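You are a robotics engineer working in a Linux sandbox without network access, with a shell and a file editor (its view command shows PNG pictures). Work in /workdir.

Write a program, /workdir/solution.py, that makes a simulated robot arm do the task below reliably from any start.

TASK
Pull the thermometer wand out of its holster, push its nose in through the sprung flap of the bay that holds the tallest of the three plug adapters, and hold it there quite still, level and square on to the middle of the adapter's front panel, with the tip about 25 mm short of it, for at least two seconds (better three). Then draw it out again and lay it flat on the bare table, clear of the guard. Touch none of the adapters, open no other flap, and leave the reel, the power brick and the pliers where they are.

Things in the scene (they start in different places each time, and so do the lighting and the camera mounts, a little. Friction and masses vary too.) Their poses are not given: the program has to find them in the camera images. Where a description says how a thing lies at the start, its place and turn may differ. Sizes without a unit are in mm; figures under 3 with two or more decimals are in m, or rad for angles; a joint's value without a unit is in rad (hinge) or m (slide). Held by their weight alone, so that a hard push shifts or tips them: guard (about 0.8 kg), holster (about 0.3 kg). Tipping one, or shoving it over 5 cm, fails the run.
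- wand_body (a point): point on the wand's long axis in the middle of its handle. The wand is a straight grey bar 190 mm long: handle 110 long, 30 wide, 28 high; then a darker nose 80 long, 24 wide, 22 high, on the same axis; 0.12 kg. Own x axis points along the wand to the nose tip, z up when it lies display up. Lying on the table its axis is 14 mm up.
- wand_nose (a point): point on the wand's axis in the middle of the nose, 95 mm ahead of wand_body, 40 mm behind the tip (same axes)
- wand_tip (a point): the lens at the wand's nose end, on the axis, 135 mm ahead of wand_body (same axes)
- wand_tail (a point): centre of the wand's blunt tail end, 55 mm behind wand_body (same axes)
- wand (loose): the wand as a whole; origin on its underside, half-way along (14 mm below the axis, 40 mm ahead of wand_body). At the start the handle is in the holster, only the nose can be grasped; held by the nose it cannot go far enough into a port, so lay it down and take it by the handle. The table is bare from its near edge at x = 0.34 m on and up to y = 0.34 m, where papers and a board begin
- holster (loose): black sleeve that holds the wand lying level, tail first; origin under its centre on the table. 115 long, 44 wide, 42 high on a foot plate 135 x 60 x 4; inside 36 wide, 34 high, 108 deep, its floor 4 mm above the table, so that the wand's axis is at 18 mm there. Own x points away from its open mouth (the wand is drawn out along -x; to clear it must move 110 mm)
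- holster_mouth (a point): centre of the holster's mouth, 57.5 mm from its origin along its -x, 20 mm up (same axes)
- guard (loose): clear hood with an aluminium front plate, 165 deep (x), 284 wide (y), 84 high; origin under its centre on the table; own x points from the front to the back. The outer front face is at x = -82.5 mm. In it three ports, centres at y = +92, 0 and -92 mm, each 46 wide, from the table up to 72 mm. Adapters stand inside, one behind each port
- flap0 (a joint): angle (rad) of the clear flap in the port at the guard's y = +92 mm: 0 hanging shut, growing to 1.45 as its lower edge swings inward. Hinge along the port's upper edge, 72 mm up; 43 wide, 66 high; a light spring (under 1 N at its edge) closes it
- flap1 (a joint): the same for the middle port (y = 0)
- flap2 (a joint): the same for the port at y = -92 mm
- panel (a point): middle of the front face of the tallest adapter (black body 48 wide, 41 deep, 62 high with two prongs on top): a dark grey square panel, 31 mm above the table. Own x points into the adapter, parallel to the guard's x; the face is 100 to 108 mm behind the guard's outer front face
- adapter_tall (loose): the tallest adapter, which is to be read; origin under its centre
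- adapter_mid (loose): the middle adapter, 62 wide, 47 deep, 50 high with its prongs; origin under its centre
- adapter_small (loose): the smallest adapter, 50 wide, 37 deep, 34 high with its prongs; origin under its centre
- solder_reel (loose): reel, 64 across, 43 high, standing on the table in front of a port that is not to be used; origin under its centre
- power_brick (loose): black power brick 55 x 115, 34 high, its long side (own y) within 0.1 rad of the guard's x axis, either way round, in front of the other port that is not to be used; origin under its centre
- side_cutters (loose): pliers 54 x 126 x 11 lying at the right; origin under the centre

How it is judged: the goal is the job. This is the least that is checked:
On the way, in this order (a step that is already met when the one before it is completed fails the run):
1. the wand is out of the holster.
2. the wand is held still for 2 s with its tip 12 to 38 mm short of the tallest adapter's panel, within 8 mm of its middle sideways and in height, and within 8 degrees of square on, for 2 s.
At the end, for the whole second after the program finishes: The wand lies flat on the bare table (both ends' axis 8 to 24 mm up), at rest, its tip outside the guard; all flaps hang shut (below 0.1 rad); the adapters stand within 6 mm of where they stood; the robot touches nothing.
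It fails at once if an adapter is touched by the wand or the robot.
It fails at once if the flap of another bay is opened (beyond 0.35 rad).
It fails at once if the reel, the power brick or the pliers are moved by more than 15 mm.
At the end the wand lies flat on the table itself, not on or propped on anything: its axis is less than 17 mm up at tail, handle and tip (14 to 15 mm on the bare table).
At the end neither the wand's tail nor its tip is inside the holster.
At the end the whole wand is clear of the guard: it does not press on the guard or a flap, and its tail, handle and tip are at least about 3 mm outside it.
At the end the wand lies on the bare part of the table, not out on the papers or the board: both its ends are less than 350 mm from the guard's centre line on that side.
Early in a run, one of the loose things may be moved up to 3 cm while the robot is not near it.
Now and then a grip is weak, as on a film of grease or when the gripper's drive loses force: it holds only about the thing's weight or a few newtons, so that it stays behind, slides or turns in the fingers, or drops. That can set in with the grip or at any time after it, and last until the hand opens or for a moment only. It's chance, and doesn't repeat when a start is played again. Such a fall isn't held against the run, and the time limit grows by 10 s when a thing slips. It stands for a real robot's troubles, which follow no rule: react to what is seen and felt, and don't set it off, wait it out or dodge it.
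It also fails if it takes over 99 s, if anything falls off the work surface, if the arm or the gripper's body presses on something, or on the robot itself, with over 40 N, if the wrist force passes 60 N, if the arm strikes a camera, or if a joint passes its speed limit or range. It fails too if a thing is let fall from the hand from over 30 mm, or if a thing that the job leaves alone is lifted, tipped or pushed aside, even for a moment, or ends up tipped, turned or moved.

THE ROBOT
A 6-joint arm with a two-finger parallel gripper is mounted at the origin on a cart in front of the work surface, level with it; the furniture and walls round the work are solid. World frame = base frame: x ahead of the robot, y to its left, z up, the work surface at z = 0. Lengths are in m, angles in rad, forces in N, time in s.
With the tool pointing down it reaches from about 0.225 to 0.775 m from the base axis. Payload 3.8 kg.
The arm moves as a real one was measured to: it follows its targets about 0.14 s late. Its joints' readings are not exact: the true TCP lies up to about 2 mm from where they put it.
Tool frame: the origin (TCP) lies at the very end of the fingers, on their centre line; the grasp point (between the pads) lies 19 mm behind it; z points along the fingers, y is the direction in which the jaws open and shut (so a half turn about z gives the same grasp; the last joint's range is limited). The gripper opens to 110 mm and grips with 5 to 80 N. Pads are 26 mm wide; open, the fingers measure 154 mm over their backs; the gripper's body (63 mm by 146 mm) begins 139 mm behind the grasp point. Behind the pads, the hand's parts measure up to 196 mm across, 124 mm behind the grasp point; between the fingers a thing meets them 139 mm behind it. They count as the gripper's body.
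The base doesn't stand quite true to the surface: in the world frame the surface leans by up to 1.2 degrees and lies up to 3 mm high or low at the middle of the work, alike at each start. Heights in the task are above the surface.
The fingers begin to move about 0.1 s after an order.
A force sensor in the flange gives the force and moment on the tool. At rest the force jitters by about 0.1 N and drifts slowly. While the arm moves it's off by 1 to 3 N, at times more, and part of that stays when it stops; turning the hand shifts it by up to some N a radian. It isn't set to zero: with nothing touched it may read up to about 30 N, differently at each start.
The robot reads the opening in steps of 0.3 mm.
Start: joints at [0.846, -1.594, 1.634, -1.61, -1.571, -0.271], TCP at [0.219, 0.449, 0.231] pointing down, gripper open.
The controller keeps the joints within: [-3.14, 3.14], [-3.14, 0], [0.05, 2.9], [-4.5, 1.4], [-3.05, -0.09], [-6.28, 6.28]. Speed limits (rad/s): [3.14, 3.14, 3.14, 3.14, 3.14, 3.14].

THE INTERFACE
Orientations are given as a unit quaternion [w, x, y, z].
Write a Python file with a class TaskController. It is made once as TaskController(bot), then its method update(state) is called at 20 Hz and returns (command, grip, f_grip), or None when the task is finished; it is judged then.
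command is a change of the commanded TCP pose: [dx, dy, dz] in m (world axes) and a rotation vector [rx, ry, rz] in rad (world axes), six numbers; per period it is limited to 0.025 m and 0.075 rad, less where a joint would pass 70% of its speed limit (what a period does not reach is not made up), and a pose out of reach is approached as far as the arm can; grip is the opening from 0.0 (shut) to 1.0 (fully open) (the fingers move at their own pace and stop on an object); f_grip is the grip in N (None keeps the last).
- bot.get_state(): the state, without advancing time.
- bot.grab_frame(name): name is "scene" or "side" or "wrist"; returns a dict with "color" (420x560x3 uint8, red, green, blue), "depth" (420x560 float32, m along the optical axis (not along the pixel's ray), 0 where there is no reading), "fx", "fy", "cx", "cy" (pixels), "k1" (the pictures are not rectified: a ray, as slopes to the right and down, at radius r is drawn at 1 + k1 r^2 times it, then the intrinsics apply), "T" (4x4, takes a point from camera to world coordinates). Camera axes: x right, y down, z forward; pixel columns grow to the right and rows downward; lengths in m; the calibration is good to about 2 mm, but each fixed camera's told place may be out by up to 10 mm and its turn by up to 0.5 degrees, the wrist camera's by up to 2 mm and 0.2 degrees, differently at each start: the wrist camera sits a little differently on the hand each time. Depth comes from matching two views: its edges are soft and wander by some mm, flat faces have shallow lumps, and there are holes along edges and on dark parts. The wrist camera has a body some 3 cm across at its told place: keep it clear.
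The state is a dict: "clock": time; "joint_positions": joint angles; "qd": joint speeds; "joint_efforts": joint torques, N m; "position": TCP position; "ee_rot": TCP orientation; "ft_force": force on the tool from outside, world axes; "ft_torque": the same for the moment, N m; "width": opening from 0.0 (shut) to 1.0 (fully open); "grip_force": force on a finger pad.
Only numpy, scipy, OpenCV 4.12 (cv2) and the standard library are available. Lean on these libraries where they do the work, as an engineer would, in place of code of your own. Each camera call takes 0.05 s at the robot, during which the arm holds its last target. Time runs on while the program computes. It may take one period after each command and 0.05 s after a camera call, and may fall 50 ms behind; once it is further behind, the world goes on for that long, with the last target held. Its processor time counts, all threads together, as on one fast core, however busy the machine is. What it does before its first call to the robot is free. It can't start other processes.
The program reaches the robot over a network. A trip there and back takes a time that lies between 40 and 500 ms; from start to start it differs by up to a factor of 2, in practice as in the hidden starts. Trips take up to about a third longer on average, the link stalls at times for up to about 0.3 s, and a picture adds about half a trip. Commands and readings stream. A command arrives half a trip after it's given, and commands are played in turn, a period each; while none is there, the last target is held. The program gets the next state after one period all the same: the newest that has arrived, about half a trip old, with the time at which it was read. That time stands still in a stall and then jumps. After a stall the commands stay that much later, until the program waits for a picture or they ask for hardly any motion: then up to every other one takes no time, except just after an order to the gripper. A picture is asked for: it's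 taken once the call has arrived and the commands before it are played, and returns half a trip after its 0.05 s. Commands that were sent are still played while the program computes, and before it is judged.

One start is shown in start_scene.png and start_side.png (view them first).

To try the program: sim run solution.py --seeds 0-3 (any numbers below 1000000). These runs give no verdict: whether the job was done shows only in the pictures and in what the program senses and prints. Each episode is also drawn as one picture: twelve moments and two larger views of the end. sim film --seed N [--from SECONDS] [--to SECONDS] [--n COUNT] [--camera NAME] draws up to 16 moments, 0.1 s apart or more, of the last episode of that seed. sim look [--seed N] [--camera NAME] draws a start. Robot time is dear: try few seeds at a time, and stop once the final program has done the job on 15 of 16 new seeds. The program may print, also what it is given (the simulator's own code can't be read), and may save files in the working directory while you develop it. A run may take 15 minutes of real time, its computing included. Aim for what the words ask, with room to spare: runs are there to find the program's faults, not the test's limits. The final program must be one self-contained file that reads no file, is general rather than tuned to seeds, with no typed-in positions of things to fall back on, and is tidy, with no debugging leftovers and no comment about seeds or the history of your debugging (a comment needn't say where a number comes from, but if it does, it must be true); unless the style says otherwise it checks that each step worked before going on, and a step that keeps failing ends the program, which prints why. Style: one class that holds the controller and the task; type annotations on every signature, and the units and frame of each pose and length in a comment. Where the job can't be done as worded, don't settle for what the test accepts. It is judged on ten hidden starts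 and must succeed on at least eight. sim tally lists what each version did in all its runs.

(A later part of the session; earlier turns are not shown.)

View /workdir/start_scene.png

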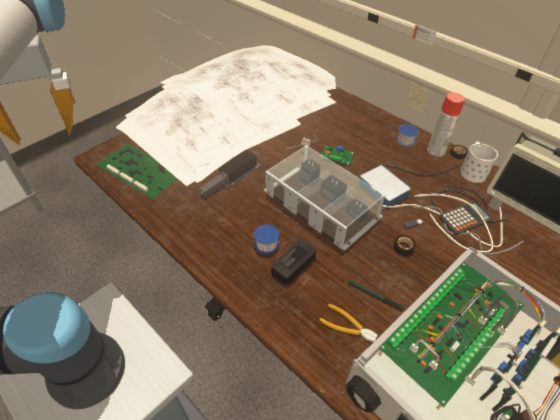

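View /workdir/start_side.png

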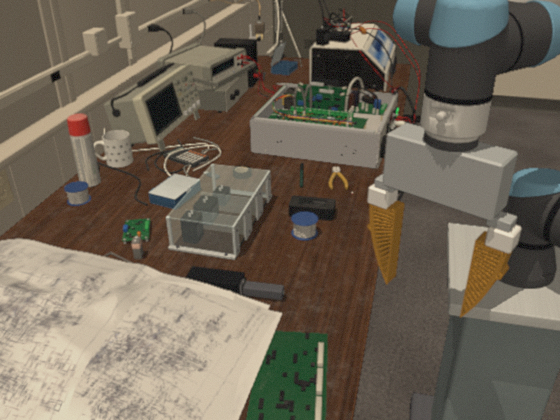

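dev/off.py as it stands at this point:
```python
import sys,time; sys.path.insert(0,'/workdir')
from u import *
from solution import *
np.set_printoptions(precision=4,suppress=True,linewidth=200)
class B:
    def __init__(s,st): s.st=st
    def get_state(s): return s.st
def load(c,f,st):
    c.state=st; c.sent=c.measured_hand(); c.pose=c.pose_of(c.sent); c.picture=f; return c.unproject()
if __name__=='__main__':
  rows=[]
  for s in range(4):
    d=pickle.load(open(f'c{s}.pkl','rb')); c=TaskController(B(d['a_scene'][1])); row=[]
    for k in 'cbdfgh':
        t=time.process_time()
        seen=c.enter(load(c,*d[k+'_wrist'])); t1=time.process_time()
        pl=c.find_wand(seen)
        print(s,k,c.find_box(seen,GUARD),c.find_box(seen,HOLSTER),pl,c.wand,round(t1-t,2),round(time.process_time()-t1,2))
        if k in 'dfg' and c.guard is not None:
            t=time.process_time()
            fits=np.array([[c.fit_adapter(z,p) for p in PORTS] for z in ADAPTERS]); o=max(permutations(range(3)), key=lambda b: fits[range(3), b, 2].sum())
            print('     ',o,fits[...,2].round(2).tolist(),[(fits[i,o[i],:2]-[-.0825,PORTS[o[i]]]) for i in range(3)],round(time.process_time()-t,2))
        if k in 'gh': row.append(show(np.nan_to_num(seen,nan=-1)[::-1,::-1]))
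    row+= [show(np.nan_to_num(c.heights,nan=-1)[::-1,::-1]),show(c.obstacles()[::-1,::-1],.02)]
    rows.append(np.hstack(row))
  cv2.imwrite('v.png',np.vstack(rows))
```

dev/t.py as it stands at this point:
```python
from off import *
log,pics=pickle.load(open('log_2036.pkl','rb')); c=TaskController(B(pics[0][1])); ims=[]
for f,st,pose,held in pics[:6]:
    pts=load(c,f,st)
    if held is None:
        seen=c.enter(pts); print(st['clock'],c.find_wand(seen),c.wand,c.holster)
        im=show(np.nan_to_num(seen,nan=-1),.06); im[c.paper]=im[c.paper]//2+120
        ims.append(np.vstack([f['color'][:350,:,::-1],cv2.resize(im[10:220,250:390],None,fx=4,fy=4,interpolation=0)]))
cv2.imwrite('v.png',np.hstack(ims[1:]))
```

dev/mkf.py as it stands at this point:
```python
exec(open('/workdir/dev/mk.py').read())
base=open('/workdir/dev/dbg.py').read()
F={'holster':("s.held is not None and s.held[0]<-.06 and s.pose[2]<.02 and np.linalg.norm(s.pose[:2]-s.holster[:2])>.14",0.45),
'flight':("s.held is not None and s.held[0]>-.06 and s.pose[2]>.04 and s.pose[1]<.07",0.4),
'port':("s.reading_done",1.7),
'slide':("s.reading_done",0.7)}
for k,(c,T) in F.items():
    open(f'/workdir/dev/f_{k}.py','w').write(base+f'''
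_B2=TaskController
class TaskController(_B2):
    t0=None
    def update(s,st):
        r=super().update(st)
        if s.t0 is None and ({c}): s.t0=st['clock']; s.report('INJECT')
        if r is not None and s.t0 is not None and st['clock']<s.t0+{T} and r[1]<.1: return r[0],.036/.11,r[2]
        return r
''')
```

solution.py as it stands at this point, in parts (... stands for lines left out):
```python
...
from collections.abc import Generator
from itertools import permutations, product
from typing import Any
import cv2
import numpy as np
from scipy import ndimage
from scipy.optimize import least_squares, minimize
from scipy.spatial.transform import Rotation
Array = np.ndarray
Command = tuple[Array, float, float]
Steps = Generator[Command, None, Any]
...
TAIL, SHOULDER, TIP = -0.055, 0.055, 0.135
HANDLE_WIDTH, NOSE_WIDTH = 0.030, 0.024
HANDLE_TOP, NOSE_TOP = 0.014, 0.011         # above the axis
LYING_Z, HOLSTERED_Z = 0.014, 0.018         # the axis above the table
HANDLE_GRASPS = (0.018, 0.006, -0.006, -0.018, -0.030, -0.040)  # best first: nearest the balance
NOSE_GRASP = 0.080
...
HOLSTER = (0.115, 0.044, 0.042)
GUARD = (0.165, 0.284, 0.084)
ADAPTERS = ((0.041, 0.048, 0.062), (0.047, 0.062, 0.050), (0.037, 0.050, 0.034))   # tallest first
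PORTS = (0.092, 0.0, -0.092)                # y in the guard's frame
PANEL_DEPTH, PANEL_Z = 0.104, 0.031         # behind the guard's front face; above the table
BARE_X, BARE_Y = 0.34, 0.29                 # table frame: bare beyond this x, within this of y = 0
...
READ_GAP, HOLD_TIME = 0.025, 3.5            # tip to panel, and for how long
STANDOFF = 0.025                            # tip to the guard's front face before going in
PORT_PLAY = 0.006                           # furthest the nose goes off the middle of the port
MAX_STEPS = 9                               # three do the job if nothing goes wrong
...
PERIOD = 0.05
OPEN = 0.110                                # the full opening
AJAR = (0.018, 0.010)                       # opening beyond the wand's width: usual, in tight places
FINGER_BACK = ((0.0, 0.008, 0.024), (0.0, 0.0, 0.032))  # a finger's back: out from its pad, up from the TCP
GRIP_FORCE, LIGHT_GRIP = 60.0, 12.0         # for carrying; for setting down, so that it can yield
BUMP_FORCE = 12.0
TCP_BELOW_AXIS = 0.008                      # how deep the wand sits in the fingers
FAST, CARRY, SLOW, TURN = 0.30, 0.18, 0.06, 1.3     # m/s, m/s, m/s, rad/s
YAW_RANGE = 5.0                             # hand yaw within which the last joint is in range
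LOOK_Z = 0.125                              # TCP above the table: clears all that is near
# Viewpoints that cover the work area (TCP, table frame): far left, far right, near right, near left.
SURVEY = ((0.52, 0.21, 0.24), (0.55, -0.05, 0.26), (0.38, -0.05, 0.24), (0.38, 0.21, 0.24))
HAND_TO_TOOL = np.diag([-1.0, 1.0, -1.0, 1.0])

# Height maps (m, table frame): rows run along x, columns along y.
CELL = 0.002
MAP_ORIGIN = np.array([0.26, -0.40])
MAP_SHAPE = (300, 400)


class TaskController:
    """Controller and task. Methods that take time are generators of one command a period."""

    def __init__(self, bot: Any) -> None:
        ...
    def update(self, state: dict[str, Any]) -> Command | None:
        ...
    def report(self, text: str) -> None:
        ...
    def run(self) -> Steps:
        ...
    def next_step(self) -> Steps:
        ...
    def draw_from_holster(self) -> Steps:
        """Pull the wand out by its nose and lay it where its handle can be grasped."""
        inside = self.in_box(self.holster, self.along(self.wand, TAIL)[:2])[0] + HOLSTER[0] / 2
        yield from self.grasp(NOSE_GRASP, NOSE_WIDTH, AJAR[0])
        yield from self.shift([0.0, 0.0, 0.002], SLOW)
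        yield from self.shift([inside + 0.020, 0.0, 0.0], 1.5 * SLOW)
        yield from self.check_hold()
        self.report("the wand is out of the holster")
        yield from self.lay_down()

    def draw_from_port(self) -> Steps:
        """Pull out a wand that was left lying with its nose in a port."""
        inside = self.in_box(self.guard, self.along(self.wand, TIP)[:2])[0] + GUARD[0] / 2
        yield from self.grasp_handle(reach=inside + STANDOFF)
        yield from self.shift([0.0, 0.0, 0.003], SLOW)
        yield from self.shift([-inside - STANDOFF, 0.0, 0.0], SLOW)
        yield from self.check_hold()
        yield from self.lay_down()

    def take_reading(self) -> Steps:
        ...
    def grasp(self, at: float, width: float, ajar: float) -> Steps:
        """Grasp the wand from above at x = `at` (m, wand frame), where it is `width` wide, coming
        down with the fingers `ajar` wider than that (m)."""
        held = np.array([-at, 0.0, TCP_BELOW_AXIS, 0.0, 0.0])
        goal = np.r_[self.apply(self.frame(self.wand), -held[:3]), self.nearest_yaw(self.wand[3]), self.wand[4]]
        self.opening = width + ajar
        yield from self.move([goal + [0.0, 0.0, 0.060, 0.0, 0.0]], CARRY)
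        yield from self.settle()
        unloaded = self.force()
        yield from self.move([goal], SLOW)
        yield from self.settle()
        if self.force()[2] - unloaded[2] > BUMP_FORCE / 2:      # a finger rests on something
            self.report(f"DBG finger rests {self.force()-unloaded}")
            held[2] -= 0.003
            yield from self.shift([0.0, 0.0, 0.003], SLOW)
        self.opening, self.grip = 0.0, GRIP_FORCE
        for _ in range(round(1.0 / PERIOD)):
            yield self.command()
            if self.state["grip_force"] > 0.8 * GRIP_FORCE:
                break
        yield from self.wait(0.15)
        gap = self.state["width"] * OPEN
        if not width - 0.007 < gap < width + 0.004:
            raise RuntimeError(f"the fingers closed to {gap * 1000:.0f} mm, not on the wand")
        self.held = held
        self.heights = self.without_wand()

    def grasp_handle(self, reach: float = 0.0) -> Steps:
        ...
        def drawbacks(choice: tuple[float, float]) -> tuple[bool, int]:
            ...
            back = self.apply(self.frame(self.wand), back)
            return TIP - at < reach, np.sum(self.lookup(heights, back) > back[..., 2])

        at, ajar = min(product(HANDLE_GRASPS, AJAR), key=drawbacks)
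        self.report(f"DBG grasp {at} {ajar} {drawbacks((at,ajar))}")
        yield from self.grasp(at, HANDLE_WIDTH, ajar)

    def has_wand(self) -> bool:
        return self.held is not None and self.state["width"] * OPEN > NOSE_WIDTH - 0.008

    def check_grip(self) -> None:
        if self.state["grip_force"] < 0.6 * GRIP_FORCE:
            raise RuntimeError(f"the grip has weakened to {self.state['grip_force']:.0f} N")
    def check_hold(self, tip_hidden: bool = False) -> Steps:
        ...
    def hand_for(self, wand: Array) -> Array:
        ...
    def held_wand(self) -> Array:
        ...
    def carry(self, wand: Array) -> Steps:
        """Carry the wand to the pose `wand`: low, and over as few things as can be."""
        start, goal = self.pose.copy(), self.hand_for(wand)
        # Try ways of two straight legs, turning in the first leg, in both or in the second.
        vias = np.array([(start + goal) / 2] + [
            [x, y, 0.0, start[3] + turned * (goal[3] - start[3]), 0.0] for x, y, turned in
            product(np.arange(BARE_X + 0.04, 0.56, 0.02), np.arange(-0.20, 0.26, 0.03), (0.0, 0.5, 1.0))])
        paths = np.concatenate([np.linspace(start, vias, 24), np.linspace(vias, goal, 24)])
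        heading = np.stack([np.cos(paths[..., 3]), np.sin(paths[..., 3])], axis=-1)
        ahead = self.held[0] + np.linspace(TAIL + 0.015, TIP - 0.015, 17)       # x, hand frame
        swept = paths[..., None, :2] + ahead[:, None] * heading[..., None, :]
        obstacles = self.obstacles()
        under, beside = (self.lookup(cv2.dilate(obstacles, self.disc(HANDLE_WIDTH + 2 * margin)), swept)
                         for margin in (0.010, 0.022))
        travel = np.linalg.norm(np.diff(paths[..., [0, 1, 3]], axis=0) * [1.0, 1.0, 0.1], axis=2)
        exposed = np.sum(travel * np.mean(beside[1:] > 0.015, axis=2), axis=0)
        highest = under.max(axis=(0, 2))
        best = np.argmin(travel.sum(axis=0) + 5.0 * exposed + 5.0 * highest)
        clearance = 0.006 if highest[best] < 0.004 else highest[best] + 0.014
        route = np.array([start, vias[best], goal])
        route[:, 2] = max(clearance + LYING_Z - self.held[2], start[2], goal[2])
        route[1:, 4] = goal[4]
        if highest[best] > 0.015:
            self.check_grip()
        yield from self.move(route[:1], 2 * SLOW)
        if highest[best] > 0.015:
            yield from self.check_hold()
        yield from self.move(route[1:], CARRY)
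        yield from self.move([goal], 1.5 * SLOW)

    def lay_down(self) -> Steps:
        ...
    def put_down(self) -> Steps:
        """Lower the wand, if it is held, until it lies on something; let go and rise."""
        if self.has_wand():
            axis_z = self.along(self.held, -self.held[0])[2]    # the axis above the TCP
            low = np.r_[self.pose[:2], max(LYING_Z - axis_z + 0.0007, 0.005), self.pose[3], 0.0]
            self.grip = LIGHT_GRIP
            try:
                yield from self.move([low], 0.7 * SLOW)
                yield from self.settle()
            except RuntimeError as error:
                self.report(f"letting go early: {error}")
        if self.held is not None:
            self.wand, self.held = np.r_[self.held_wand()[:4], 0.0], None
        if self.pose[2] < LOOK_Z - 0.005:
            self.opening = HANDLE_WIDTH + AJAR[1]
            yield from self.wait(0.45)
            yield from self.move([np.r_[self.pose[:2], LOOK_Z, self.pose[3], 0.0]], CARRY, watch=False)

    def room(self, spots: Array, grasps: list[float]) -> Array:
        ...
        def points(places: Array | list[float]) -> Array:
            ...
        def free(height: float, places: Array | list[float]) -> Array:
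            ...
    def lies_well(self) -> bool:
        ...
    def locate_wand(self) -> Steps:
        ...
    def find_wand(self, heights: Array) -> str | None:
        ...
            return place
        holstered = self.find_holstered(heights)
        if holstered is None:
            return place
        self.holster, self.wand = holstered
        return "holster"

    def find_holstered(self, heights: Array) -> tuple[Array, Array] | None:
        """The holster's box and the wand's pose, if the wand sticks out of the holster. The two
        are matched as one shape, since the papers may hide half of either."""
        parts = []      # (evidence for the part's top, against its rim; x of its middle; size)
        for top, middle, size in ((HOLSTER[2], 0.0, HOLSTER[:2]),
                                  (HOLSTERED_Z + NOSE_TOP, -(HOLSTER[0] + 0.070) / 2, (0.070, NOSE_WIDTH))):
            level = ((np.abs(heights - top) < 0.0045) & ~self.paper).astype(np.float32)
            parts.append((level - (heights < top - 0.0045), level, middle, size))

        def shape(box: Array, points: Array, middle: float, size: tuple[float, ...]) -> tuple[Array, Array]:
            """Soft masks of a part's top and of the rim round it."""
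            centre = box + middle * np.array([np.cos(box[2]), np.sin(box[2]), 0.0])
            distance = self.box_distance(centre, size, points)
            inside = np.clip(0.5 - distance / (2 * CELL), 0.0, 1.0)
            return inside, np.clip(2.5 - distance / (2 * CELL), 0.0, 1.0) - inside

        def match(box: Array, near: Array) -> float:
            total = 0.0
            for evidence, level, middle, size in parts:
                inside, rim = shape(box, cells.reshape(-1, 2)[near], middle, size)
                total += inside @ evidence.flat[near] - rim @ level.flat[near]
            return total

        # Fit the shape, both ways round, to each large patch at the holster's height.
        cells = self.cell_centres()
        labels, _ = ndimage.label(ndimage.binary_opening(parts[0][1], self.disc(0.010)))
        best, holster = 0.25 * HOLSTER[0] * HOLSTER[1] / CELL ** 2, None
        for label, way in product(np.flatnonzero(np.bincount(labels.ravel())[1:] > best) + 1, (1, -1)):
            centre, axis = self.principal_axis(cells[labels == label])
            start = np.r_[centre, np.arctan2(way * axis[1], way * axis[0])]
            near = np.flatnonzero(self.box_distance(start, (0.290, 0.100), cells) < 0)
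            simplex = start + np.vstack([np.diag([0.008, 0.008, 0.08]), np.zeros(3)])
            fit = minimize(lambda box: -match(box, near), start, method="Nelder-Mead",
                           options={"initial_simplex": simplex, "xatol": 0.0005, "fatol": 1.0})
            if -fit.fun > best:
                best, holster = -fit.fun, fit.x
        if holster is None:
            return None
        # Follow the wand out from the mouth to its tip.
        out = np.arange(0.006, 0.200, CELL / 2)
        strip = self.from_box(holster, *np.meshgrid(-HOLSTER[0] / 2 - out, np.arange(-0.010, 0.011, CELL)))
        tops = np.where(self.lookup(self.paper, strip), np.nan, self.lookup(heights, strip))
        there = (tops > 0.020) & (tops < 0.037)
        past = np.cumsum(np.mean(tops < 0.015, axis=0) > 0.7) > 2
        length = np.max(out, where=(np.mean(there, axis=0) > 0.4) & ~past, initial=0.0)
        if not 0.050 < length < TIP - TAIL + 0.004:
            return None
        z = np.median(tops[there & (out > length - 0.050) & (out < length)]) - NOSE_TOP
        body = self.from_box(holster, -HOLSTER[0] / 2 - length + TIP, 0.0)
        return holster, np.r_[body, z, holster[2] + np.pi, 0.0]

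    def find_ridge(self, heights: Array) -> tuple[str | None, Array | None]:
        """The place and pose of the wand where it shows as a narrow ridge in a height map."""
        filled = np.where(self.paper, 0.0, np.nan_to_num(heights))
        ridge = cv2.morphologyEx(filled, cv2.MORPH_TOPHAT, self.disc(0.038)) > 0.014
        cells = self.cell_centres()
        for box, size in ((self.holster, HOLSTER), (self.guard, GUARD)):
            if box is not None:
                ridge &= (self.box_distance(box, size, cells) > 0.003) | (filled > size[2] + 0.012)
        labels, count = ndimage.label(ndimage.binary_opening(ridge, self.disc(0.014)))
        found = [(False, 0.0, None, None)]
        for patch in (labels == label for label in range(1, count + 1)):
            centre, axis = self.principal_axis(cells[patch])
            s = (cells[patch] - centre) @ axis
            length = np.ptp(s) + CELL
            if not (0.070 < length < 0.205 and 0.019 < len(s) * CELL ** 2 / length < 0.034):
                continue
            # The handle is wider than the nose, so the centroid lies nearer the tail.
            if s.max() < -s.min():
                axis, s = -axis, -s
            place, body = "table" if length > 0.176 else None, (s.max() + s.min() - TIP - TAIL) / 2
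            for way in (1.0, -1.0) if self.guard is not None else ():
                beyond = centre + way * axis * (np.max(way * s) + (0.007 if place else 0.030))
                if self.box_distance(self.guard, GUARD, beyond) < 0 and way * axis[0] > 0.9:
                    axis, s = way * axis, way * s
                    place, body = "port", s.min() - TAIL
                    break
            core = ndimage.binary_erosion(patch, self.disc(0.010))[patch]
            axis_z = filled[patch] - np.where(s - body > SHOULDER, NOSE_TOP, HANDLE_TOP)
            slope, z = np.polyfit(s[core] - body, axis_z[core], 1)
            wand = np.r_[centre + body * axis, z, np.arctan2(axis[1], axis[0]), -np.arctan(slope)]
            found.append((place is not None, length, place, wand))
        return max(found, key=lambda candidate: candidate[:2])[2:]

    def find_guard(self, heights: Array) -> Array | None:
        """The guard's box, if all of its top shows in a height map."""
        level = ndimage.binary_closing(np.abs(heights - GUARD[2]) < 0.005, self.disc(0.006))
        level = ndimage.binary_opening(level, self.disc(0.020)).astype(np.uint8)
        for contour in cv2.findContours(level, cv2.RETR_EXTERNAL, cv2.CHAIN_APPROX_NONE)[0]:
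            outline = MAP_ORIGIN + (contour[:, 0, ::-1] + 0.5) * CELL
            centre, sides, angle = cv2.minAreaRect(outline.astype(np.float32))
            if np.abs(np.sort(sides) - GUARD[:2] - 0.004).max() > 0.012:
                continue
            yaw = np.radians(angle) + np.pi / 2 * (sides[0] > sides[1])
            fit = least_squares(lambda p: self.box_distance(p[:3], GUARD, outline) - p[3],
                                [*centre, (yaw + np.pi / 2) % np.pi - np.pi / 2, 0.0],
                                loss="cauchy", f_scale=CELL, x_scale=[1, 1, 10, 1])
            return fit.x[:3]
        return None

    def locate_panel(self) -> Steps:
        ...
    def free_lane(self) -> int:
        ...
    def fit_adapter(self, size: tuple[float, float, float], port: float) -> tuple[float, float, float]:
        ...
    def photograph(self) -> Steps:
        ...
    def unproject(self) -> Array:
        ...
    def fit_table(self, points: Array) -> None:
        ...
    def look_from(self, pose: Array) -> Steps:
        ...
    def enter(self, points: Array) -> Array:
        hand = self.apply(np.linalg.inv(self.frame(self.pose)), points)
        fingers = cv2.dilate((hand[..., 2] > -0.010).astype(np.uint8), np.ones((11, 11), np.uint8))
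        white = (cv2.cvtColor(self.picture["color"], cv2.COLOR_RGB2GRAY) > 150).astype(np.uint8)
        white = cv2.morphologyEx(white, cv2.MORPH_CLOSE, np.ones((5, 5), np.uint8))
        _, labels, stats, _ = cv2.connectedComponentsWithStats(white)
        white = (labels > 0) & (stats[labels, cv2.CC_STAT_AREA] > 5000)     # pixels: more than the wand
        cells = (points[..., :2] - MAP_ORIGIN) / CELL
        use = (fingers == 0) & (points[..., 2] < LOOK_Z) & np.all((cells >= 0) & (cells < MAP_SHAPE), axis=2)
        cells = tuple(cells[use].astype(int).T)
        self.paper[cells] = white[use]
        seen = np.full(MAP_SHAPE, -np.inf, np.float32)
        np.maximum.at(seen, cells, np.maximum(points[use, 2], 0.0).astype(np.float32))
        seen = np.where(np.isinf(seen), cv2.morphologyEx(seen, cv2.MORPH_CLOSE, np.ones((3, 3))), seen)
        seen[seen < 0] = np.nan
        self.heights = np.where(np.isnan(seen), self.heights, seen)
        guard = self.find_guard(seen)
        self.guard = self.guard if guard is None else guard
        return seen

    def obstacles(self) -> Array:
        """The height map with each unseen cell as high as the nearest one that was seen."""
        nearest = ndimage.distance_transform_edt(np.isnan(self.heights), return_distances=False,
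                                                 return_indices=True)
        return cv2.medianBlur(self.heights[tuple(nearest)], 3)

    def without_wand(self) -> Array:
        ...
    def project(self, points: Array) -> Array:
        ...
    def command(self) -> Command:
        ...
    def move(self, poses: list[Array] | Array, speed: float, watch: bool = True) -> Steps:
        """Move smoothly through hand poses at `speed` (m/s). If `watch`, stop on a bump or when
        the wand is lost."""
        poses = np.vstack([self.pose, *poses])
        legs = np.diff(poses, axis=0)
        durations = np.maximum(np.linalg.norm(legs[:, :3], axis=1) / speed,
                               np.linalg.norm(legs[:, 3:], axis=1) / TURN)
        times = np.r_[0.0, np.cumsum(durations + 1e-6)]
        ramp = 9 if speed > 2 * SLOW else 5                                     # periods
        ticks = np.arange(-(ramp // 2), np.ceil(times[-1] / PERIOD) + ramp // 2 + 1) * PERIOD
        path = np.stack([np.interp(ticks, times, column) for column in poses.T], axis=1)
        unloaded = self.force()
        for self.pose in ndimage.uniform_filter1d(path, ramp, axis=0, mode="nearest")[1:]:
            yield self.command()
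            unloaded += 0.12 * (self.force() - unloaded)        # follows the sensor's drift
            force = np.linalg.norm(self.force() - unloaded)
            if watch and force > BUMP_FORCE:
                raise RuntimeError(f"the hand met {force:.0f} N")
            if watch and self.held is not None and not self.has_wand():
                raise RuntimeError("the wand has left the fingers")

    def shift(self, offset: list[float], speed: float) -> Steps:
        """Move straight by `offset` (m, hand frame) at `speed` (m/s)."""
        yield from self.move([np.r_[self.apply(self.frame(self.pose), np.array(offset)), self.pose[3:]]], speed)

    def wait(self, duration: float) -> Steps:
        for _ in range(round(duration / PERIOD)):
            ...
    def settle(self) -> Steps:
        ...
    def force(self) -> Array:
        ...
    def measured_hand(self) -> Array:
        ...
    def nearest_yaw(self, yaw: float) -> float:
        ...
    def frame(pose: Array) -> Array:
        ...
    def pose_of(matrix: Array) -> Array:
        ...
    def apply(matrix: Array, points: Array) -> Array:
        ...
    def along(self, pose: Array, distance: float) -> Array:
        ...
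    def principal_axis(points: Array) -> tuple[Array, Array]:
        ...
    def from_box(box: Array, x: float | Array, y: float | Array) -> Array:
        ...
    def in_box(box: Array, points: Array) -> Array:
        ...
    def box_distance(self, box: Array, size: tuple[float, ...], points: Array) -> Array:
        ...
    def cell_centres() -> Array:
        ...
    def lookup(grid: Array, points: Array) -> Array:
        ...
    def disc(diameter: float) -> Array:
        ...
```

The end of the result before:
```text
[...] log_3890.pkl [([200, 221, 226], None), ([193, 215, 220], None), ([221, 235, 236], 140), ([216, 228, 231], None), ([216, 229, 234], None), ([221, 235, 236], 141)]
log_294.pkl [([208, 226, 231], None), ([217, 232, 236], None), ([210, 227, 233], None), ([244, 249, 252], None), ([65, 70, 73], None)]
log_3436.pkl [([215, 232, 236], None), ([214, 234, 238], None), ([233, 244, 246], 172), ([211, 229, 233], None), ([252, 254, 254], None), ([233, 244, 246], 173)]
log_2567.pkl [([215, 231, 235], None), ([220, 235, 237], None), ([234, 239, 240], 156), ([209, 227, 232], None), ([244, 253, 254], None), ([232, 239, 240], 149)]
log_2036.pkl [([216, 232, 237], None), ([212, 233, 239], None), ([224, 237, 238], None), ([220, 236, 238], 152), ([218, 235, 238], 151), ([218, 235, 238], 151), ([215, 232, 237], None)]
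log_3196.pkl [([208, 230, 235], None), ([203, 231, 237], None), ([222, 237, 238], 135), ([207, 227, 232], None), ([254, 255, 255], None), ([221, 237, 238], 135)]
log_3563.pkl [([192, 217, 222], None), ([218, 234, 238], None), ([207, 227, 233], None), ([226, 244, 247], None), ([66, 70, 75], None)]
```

```bash
cd /workdir; python3 - <<'E'
s=open('solution.py').read()
def rep(a,b):
    global s
    assert s.count(a)==1,(s.count(a),a)
    s=s.replace(a,b)
def span(a,b,new):
    global s
    i=s.index(a); j=s.index(b,i); s=s[:i]+new+s[j:]
rep("np.array([0.26, -0.40])","np.array([0.18, -0.40])"); rep("MAP_SHAPE = (300, 400)","MAP_SHAPE = (340, 400)")
span("        white = (cv2.cvtColor","        cells = (points[..., :2] - MAP_ORIGIN) / CELL","        white = self.paper_pixels(points)\n")
rep("    def obstacles(self)",'''    def paper_pixels(self, points: Array) -> Array:
        """Where the last picture, with `points` (m, table frame), shows the papers: as bright as
        the white beyond the bare table and joined to it. The wand's handle is less bright."""
        grey = cv2.cvtColor(self.picture["color"], cv2.COLOR_RGB2GRAY)
        beyond = (points[..., 1] > BARE_Y) & (np.abs(points[..., 2]) < LOOK_Z) & (grey > 150)
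        if not beyond.any():
            return beyond
        white = (grey > 0.92 * np.median(grey[beyond])).astype(np.uint8)
        _, labels = cv2.connectedComponents(cv2.morphologyEx(white, cv2.MORPH_CLOSE, np.ones((5, 5))))
        return (labels > 0) & np.isin(labels, np.unique(labels[beyond]))

    def obstacles(self)''')
span("        found = [(False, 0.0, None, None)]","    def find_guard",'''        found = [self.fit_ridge(labels == label, filled) for label in range(1, count + 1)]
        return max(found, key=lambda fit: (fit[0] is not None, fit[2]), default=(None, None))[:2]

    def fit_ridge(self, patch: Array, heights: Array) -> tuple[str | None, Array | None, float]:
        """Lay the wand on a ridge, the cells `patch` of a height map. Returns its place and pose,
        as for find_wand, and the length (m) that is seen of it."""
        cells = self.cell_centres()[patch]
        centre, axis = self.principal_axis(cells)
        s = (cells - centre) @ axis
        length = np.ptp(s) + CELL
        if not (0.070 < length < 0.205 and 0.019 < len(s) * CELL ** 2 / length < 0.034):
            return None, None, 0.0
        core = ndimage.binary_erosion(patch, self.disc(0.010))[patch]

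        def fit(way: float, body: float) -> tuple[float, Array]:
            """Unevenness (m) and pose with the tip towards `way` * s and wand_body at `body`."""
            x = way * s[core] - body
            axis_z = heights[patch][core] - np.where(x > SHOULDER, NOSE_TOP, HANDLE_TOP)
            slope, z = np.polyfit(x, axis_z, 1)
            yaw = np.arctan2(way * axis[1], way * axis[0])
            return np.std(axis_z - slope * x), np.r_[centre + body * way * axis, z, yaw, -np.arctan(slope)]

        whole = length > 0.180
        way = np.sign(axis[0])
        beyond = centre + way * axis * (np.max(way * s) + (0.007 if whole else 0.030))
        if self.guard is not None and way * axis[0] > 0.9 and self.box_distance(self.guard, GUARD, beyond) < 0:
            unevenness, wand = fit(way, np.min(way * s) - TAIL)
            if unevenness < 0.0013:
                return "port", wand, length
        # The step from the handle down to the nose tells which end is which, and which is hidden.
        options = []
        for way in (1.0, -1.0):
            bodies = [np.max(way * s) - TIP, np.min(way * s) - TAIL]
            options += [fit(way, body) for body in ([np.mean(bodies)] if whole else bodies)]
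        unevenness, wand = min(options, key=lambda option: option[0])
        if unevenness > (0.003 if whole else 0.0013):
            return None, None, 0.0
        return "table" if length > 0.125 else None, wand, length

''')
open('solution.py','w').write(s)
E
cd dev; cat > t.py <<'E'
from off import *
import glob, solution
om=np.std
ims=[]
for fn in sorted(glob.glob('log_*.pkl')):
  log,pics=pickle.load(open(fn,'rb')); c=TaskController(B(pics[0][1])); print(fn)
  for f,st,pose,held in pics[:22]:
    pts=load(c,f,st)
    if held is None:
        seen=c.enter(pts)
        if abs(pose[2]-.125)<.004 and abs(pose[4])<.1 or c.holster is None:
            pl=c.find_wand(seen); print('  %.1f'%st['clock'],pl,c.wand)
            if fn[4:8] in('2036','3196') and len(ims)<8 and st['clock']<23:
              im=show(np.nan_to_num(seen,nan=-1),.06); im[c.paper]=im[c.paper]//2+120; ims.append(cv2.resize(im[50:280,280:400],None,fx=2,fy=2,interpolation=0))
cv2.imwrite('v.png',np.hstack(ims))
E
python3 t.py
```

View /workdir/dev/v.png

```text
log_2036.pkl
  2.0 holster [0.5946 0.2557 0.0177 3.0546 0.    ]
  5.3 holster [0.5948 0.254  0.018  3.0419 0.    ]
  14.3 holster [0.5116 0.2627 0.0122 3.0359 0.    ]
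  21.9 table [0.4686 0.2672 0.0143 3.0398 0.0002]
  22.9 table [0.4677 0.2675 0.0144 3.0398 0.0019]
  23.7 table [0.4668 0.2672 0.0143 3.037  0.002 ]
  30.2 table [0.4669 0.2677 0.0144 3.043  0.0025]
  31.4 table [0.4669 0.2673 0.0144 3.0404 0.0011]
  32.1 table [0.4667 0.2675 0.0144 3.0446 0.0019]
  38.6 table [0.4671 0.2672 0.0144 3.0378 0.0031]
  39.9 table [0.4671 0.2676 0.0143 3.0401 0.0009]
  40.6 table [0.4667 0.2674 0.0144 3.04   0.0021]
  47.3 table [0.4673 0.2674 0.0145 3.0413 0.0033]
  48.3 table [0.4666 0.2676 0.0143 3.0421 0.0021]
  49.0 table [0.4677 0.2676 0.0144 3.0421 0.0022]
  55.5 table [0.4685 0.2671 0.0144 3.0395 0.0024]
log_2567.pkl
  2.0 holster [0.6286 0.2164 0.0177 3.2267 0.    ]
  5.6 holster [0.6295 0.213  0.018  3.2328 0.    ]
  15.1 table [ 0.507   0.2     0.0144 -3.0495  0.003 ]
  24.3 table [ 0.508   0.2006  0.0144 -3.0458  0.0029]
  34.0 table [ 0.3956  0.038   0.0144 -1.302   0.004 ]
  39.2 table [ 0.395   0.0387  0.0144 -1.2962  0.0028]
  57.5 table [ 0.4564 -0.0501  0.0143 -0.1098  0.0021]
log_294.pkl
  2.0 holster [0.5648 0.1817 0.0178 3.2486 0.    ]
  5.5 holster [0.5684 0.1821 0.018  3.2468 0.    ]
  14.8 table [ 0.4449  0.1701  0.0144 -3.0338  0.0033]
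  23.3 table [ 0.4259  0.1688  0.0144 -3.0645  0.0039]
  32.8 table [ 0.4248  0.1692  0.0144 -3.0613  0.0038]
  52.1 table [ 0.4388 -0.0303  0.0144 -0.1058  0.0024]
log_3196.pkl
  2.0 holster [0.6072 0.2727 0.018  3.0423 0.    ]
  5.4 holster [0.6068 0.2684 0.018  3.0208 0.    ]
  16.2 table [0.4756 0.2643 0.0144 3.0383 0.0026]
  25.7 table [0.4753 0.2643 0.0144 3.0348 0.0029]
  46.0 table [ 0.4726  0.0463  0.0143 -0.1173  0.0019]
log_3311.pkl
  2.0 holster [0.5236 0.2046 0.018  3.2978 0.    ]
  5.5 holster [0.524  0.2019 0.0182 3.2887 0.    ]
  14.9 table [ 0.4071  0.1831  0.0145 -3.0012  0.0026]
  22.9 table [ 0.4078  0.1833  0.0145 -2.9992  0.0019]
  31.4 table [ 0.414   0.1416  0.0146 -0.7261  0.004 ]
  35.9 table [ 0.4134  0.1424  0.0146 -0.7291  0.0043]
  53.5 table [ 0.4409  0.0865  0.0145 -0.091   0.0028]
log_3436.pkl
  2.0 holster [0.5734 0.2556 0.0177 3.2474 0.    ]
  5.4 holster [0.5716 0.2539 0.018  3.2388 0.    ]
  15.3 table [ 0.4477  0.2415  0.0144 -3.0447  0.0031]
  25.2 table [ 0.4461  0.2415  0.0144 -3.0458  0.0028]
  37.5 table [ 0.392  -0.1423  0.0144  0.0268  0.003 ]
  42.0 table [ 0.392  -0.1423  0.0143  0.023   0.0034]
  62.2 table [ 0.394  -0.1419  0.0143  0.0236  0.0027]
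  66.6 table [ 0.3941 -0.1418  0.0143  0.0157  0.0026]
log_3563.pkl
  2.0 holster [0.5633 0.1527 0.0178 3.1575 0.    ]
  5.5 holster [0.5676 0.153  0.0181 3.1587 0.    ]
  14.8 table [ 0.4419  0.1513  0.0145 -3.1224  0.0016]
  24.7 table [ 0.4409  0.1514  0.0145 -3.1205  0.0015]
  43.2 port [ 0.5021 -0.0583  0.0161 -0.0208  0.0244]
  53.2 table [ 0.4021 -0.056   0.0144 -0.0306  0.0019]
log_3677.pkl
  2.0 holster [0.5152 0.1852 0.0176 3.1731 0.    ]
  5.5 holster [0.5175 0.1859 0.018  3.1738 0.    ]
  15.6 table [ 0.4055  0.2226  0.0143 -2.9203  0.0017]
  25.0 table [ 0.4044  0.2224  0.0143 -2.9212  0.0013]
  43.4 port [0.4564 0.0225 0.0143 0.0662 0.0022]
  51.8 table [0.43   0.0204 0.0143 0.0677 0.0018]
log_3890.pkl
  2.0 holster [0.6104 0.2369 0.0176 3.0481 0.    ]
  5.3 holster [0.6121 0.2358 0.0181 3.0416 0.    ]
  16.3 table [0.4816 0.2382 0.0145 3.0449 0.0037]
  24.8 table [0.4813 0.2381 0.0144 3.0398 0.0016]
  45.3 table [ 0.4028  0.0074  0.0144 -0.1295  0.0024]
log_9656.pkl
  2.0 holster [0.5908 0.2457 0.0178 3.2376 0.    ]
  5.6 holster [0.5906 0.2454 0.018  3.232  0.    ]
  15.6 table [ 0.466   0.2344  0.0144 -3.0549  0.0018]
  23.6 table [ 0.4657  0.2341  0.0143 -3.0564  0.0023]
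  33.4 table [ 0.4285 -0.0485  0.038  -1.7816  0.2032]
  39.6 table [ 0.4288 -0.0477  0.0382 -1.7763  0.2029]
  48.7 table [ 0.3769 -0.0745  0.0143 -0.5053  0.0024]
  53.1 table [ 0.3765 -0.0742  0.0144 -0.5061  0.003 ]
  71.2 table [ 0.3953 -0.0558  0.0143 -0.7084  0.0023]
```

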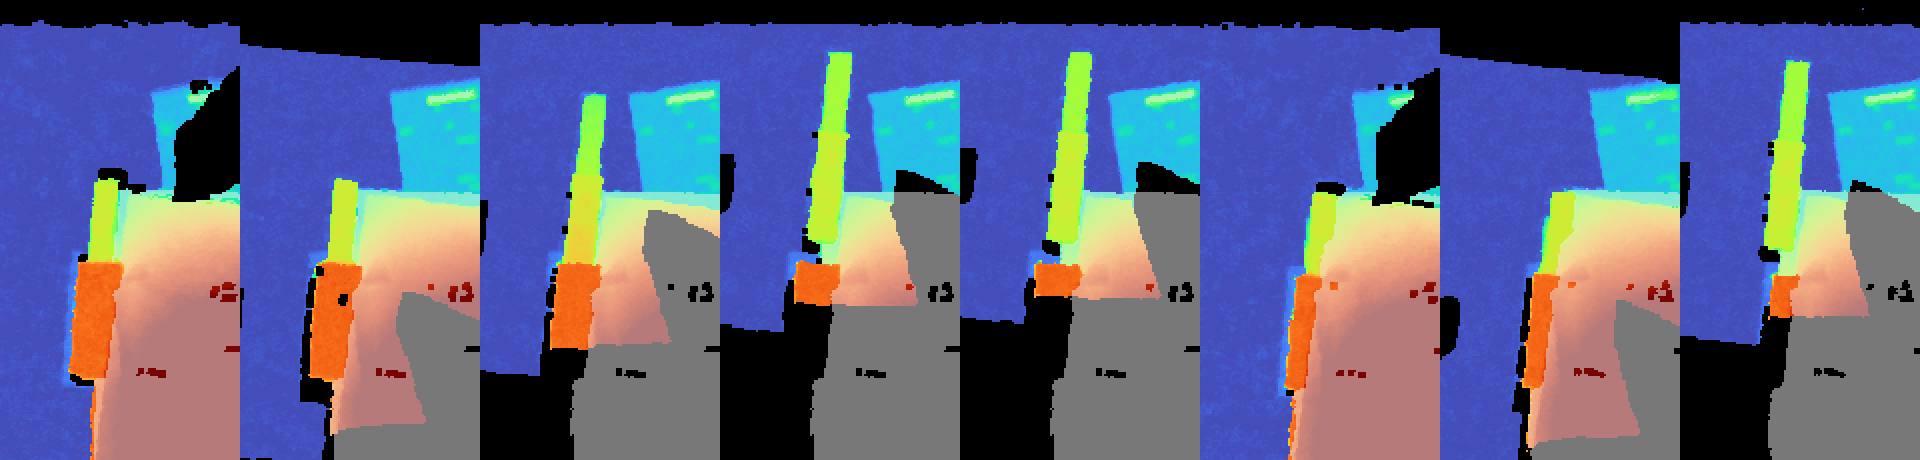

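```bash
cd /workdir; python3 - <<'E'
s=open('solution.py').read()
def rep(a,b):
    global s
    assert s.count(a)==1,(s.count(a),a)
    s=s.replace(a,b)
def span(a,b,new):
    global s
    i=s.index(a); j=s.index(b,i); s=s[:i]+new+s[j:]
span("        if place is not None and \\","    def find_holstered",'''        if place == "table":
            tail = self.along(self.wand, TAIL)
            x, y = np.abs(self.in_box(self.holster, tail[:2]))
            if x < HOLSTER[0] / 2 + 0.005 and y < HOLSTER[1] / 3 and tail[2] < HOLSTERED_Z + 0.008:
                return "holster"
        elif place is None and (holstered := self.find_holstered(heights)) is not None:
            self.holster, self.wand = holstered
            return "holster"
        return place

''')
rep('''        yield from self.shift([0.0, 0.0, 0.002], SLOW)
        yield from self.shift([inside + 0.020, 0.0, 0.0], 1.5 * SLOW)
        yield from self.check_hold()
''','''        yield from self.draw(HOLSTERED_Z + 0.002, inside + 0.020)
''')
rep('''        yield from self.shift([0.0, 0.0, 0.003], SLOW)
        yield from self.shift([-inside - STANDOFF, 0.0, 0.0], SLOW)
        yield from self.check_hold()
''','''        yield from self.draw(LYING_Z + 0.004, -inside - STANDOFF)
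''')
rep("    def has_wand(self)",'''    def draw(self, height: float, distance: float) -> Steps:
        """Level the wand just grasped with its axis `height` up, and move it `distance` along
        that axis (m)."""
        level = np.r_[self.wand[:2], height, self.wand[3], 0.0]
        yield from self.move([self.hand_for(level)], SLOW)
        yield from self.move([self.hand_for(np.r_[self.along(level, distance), level[3:]])], STEADY)
        yield from self.check_hold()

    def has_wand(self)''')
rep("            yield from self.shift([0.0, 0.0, 0.003], SLOW)\n","            yield from self.move([goal + [0.0, 0.0, 0.003, 0.0, 0.0]], SLOW)\n")
span("    def shift(","    def wait(","")
rep("FAST, CARRY, SLOW, TURN = 0.30, 0.18, 0.06, 1.3     # m/s, m/s, m/s, rad/s","FAST, CARRY, STEADY, SLOW, CREEP = 0.30, 0.18, 0.09, 0.06, 0.04     # m/s\nTURN = 1.3                                  # rad/s")
s=s.replace("1.5 * SLOW","STEADY").replace("0.7 * SLOW","CREEP").replace("self.move(route[:1], 2 * SLOW)","self.move(route[:1], STEADY)").replace("speed > 2 * SLOW","speed > STEADY")
rep("z = np.median(tops[there & (out > length - 0.050) & (out < length)]) - NOSE_TOP","z = max(np.median(tops[there & (out > length - 0.050) & (out <= length)]) - NOSE_TOP, LYING_Z)")
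open('solution.py','w').write(s)
E
python3 dev/mkf.py; (sim run dev/f_holster.py --seeds 19; sim run dev/f_flight.py --seeds 8,3,17) | grep -v "DBG guard"; sim tally | tail -3
```

```text
seed 19: ran (55.63 s, 0.53 s of it while the program computed)
  peaks (forces smoothed over 0.04 s; joint_speed as a share of its limit): {'wrist_N': 3.16, 'joint_speed': 0.53}
  printed:
    id 3196
      5.4 s  DBG wand holster [0.606, 0.268, 0.018, 3.011, 0.0]
      9.5 s  INJECT
     10.8 s  DBG hold [-119.5    3.    -0.7    0.     1.6] moved [39.5  3.   9. ] F 59.9 w 20.8
     10.8 s  step failed: the wand has slipped 39 mm in the hand
     13.9 s  DBG wand holster [0.52, 0.276, 0.017, 2.986, 0.046]
     18.4 s  DBG hold [-79.6   2.1   7.4   0.   -2. ] moved [0.5 2.1 0.7] F 59.5 w 21.4
     18.4 s  the wand is out of the holster
     19.6 s  DBG hold [-79.4   1.5   7.3   0.   -3.4] moved [0.2 0.6 0.2] F 59.5 w 21.4
     24.0 s  DBG wand table [0.483, 0.262, 0.014, 3.001, 0.003]
     29.9 s  the tallest adapter is in bay 0, 1 mm off its middle and 105 mm behind the front
     33.5 s  DBG wand table [0.482, 0.262, 0.014, 2.999, 0.002]
     33.5 s  DBG grasp 0.018 0.01 (np.False_, np.int64(23))
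     37.5 s  DBG hold [-15.7   0.4   7.7   0.    1.6] moved [2.3 0.4 0.5] F 60.0 w 27.5
     41.3 s  DBG hold [-16.1   0.3   7.9   0.    2.5] moved [0.4 0.  0.3] F 60.0 w 27.5
     43.9 s  DBG hold [-17.6   0.3   7.7   0.    0.9] moved [1.6 0.  0.3] F 60.0 w 27.5
     43.9 s  holding the wand at the panel
     47.6 s  DBG hold [-18.2   0.3   7.7   0.    0.6] moved [0.6 0.  0.1] F 60.0 w 27.5
     47.6 s  the reading is taken
     50.0 s  DBG hold [-16.4   0.4   7.8   0.    2.8] moved [1.8 0.1 0.2] F 60.0 w 27.5
     54.1 s  DBG wand table [0.467, 0.048, 0.014, -0.124, 0.002]
     54.1 s  done: the reading is taken and the wand lies on the bare table
seed 19 drawn, picture: /workdir/pics/film_23_19.png
1 run
seed 8: ran (63.85 s, 0.99 s of it while the program computed)
  peaks (forces smoothed over 0.04 s; joint_speed as a share of its limit): {'wrist_N': 2.07, 'joint_speed': 0.52}
  printed:
    id 233
      5.5 s  DBG wand holster [0.49, 0.243, 0.018, 3.039, 0.0]
     10.8 s  DBG hold [-77.5   0.4   7.9   0.    0.5] moved [2.5 0.4 0.1] F 60.0 w 21.4
     10.8 s  the wand is out of the holster
     12.1 s  DBG hold [-78.    0.1   7.9   0.    0.6] moved [0.5 0.3 0.1] F 60.0 w 21.4
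     16.8 s  DBG wand table [0.406, 0.195, 0.014, 2.836, 0.002]
     21.2 s  the tallest adapter is in bay 1, -1 mm off its middle and 103 mm behind the front
     24.4 s  DBG wand table [0.406, 0.195, 0.014, 2.835, 0.002]
     24.4 s  DBG grasp 0.018 0.018 (np.False_, np.int64(0))
     28.6 s  DBG hold [-16.1   0.3   7.7   0.    6.1] moved [1.9 0.3 1.2] F 28.0 w 27.5
     30.2 s  INJECT
     30.9 s  step failed: the wand has left the fingers
     32.9 s  DBG wand port [0.416, -0.004, 0.014, 0.271, 0.001]
     32.9 s  DBG grasp 0.018 0.018 (np.False_, np.int64(0))
     37.0 s  DBG hold [-15.1   0.    7.8   0.    5.6] moved [2.9 0.  1. ] F 60.0 w 26.1
     41.1 s  DBG wand table [0.401, -0.008, 0.014, 0.272, 0.003]
     43.7 s  the tallest adapter is in bay 1, -1 mm off its middle and 103 mm behind the front
     45.1 s  DBG wand table [0.401, -0.008, 0.014, 0.269, 0.002]
     45.1 s  DBG grasp 0.018 0.018 (np.False_, np.int64(0))
     49.5 s  DBG hold [-17.    0.3   7.8   0.    4. ] moved [1.  0.3 0.8] F 60.0 w 26.1
     52.2 s  DBG hold [-17.9   0.3   7.8   0.    8.2] moved [0.9 0.  0.5] F 60.0 w 26.1
     52.2 s  holding the wand at the panel
     55.9 s  DBG hold [-18.3   0.3   7.8   0.    8.9] moved [0.4 0.  0.1] F 60.0 w 26.1
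     55.9 s  the reading is taken
     58.2 s  DBG hold [-16.3   0.1   7.8   0.    4.6] moved [2.  0.1 0.5] F 60.0 w 26.1
     62.3 s  DBG wand table [0.405, -0.0, 0.014, 0.069, 0.004]
     62.3 s  done: the reading is taken and the wand lies on the bare table
seed 3: ran (62.45 s, 0.84 s of it while the program computed)
  peaks (forces smoothed over 0.04 s; joint_speed as a share of its limit): {'wrist_N': 2.08, 'joint_speed': 0.61}
  printed:
    id 3436
      5.6 s  DBG wand holster [0.573, 0.254, 0.018, 3.237, 0.0]
     11.3 s  DBG hold [-77.3   0.    8.    0.    1.8] moved [2.7 0.  0.2] F 60.0 w 21.4
     11.3 s  the wand is out of the holster
     15.6 s  DBG wand table [0.445, 0.242, 0.014, -3.042, 0.003]
     22.0 s  the tallest adapter is in bay 2, 1 mm off its middle and 105 mm behind the front
     25.5 s  DBG wand table [0.446, 0.242, 0.014, -3.041, 0.002]
     25.5 s  DBG grasp 0.018 0.018 (np.False_, np.int64(0))
     29.9 s  DBG hold [-16.5  -0.6   7.5   0.    1.5] moved [1.5 0.6 0.7] F 60.0 w 27.5
     31.3 s  INJECT
     32.0 s  step failed: the wand has left the fingers
     34.0 s  DBG wand table [0.409, 0.072, 0.048, -1.8, 0.002]
     37.9 s  the tallest adapter is in bay 2, 1 mm off its middle and 104 mm behind the front
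     40.4 s  DBG wand table [0.407, 0.073, 0.048, -1.792, 0.003]
     40.4 s  DBG grasp 0.018 0.018 (np.False_, np.int64(0))
     44.3 s  DBG hold [-17.1  -0.5   7.6   0.    0.6] moved [0.9 0.5 0.5] F 60.0 w 27.5
     47.5 s  DBG hold [-17.6  -0.4   7.8   0.    2.2] moved [0.5 0.1 0.3] F 60.0 w 27.5
     50.3 s  DBG hold [-19.   -0.4   7.6   0.   -0.5] moved [1.4 0.  0.3] F 60.0 w 27.5
     50.3 s  holding the wand at the panel
     54.0 s  DBG hold [-18.2  -0.4   7.6   0.   -0.7] moved [0.8 0.  0. ] F 60.0 w 27.5
     54.0 s  the reading is taken
     56.5 s  DBG hold [-17.5  -0.2   7.6   0.    1.7] moved [0.7 0.3 0.3] F 60.0 w 27.5
     60.9 s  DBG wand table [0.405, -0.162, 0.014, 0.221, 0.002]
     60.9 s  done: the reading is taken and the wand lies on the bare table
seed 17: ran (62.01 s, 0.86 s of it while the program computed)
  peaks (forces smoothed over 0.04 s; joint_speed as a share of its limit): {'wrist_N': 1.82, 'joint_speed': 0.57}
  printed:
    id 9278
      5.6 s  DBG wand holster [0.614, 0.167, 0.018, 3.204, 0.0]
     11.2 s  DBG hold [-78.1   0.2   7.9   0.    1.4] moved [1.9 0.2 0.3] F 60.0 w 21.4
     11.2 s  the wand is out of the holster
     15.6 s  DBG wand table [0.49, 0.16, 0.014, -3.074, 0.003]
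     22.0 s  the tallest adapter is in bay 2, 3 mm off its middle and 102 mm behind the front
     25.4 s  DBG wand table [0.49, 0.16, 0.014, -3.073, 0.003]
     25.4 s  DBG grasp 0.018 0.018 (np.False_, np.int64(0))
     29.8 s  DBG hold [-15.   -0.7   7.6   0.    1.2] moved [3.  0.7 0.6] F 60.0 w 27.5
     31.3 s  INJECT
     32.0 s  step failed: the wand has left the fingers
     34.0 s  DBG wand table [0.401, 0.078, 0.014, -1.829, 0.002]
     37.1 s  the tallest adapter is in bay 2, 3 mm off its middle and 103 mm behind the front
     39.6 s  DBG wand table [0.399, 0.078, 0.014, -1.823, 0.002]
     39.6 s  DBG grasp 0.018 0.018 (np.False_, np.int64(0))
     43.9 s  DBG hold [-16.3  -0.6   7.6   0.    1.5] moved [1.7 0.6 0.6] F 60.0 w 27.5
     47.2 s  DBG hold [-17.1  -0.4   7.7   0.    2.1] moved [0.8 0.2 0.1] F 60.0 w 27.5
     50.0 s  DBG hold [-18.3  -0.4   7.6   0.   -0.3] moved [1.2 0.  0.2] F 60.0 w 27.5
     50.0 s  holding the wand at the panel
     53.7 s  DBG hold [-18.1  -0.4   7.6   0.   -0.5] moved [0.2 0.  0. ] F 60.0 w 27.5
     53.7 s  the reading is taken
     56.1 s  DBG hold [-16.8  -0.3   7.7   0.    2.3] moved [1.3 0.1 0.3] F 60.0 w 27.5
     60.4 s  DBG wand table [0.423, -0.138, 0.014, -0.046, 0.004]
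     60.4 s  done: the reading is taken and the wand lies on the bare table
seed 3 drawn, picture: /workdir/pics/film_26_3.png
seed 8 drawn, picture: /workdir/pics/film_26_8.png
seed 17 drawn, picture: /workdir/pics/film_26_17.png
3 run
version 11, dev/f_holster.py: 1 runs, on seeds 19; peak wrist force 3 N, highest fall 0 mm, largest shift of a thing to be left alone 0 mm
version 12, dev/f_flight.py: 3 runs, on seeds 3,8,17; peak wrist force 2 N, highest fall 12 mm, largest shift of a thing to be left alone 0 mm
The program as it stands hasn't run.
```

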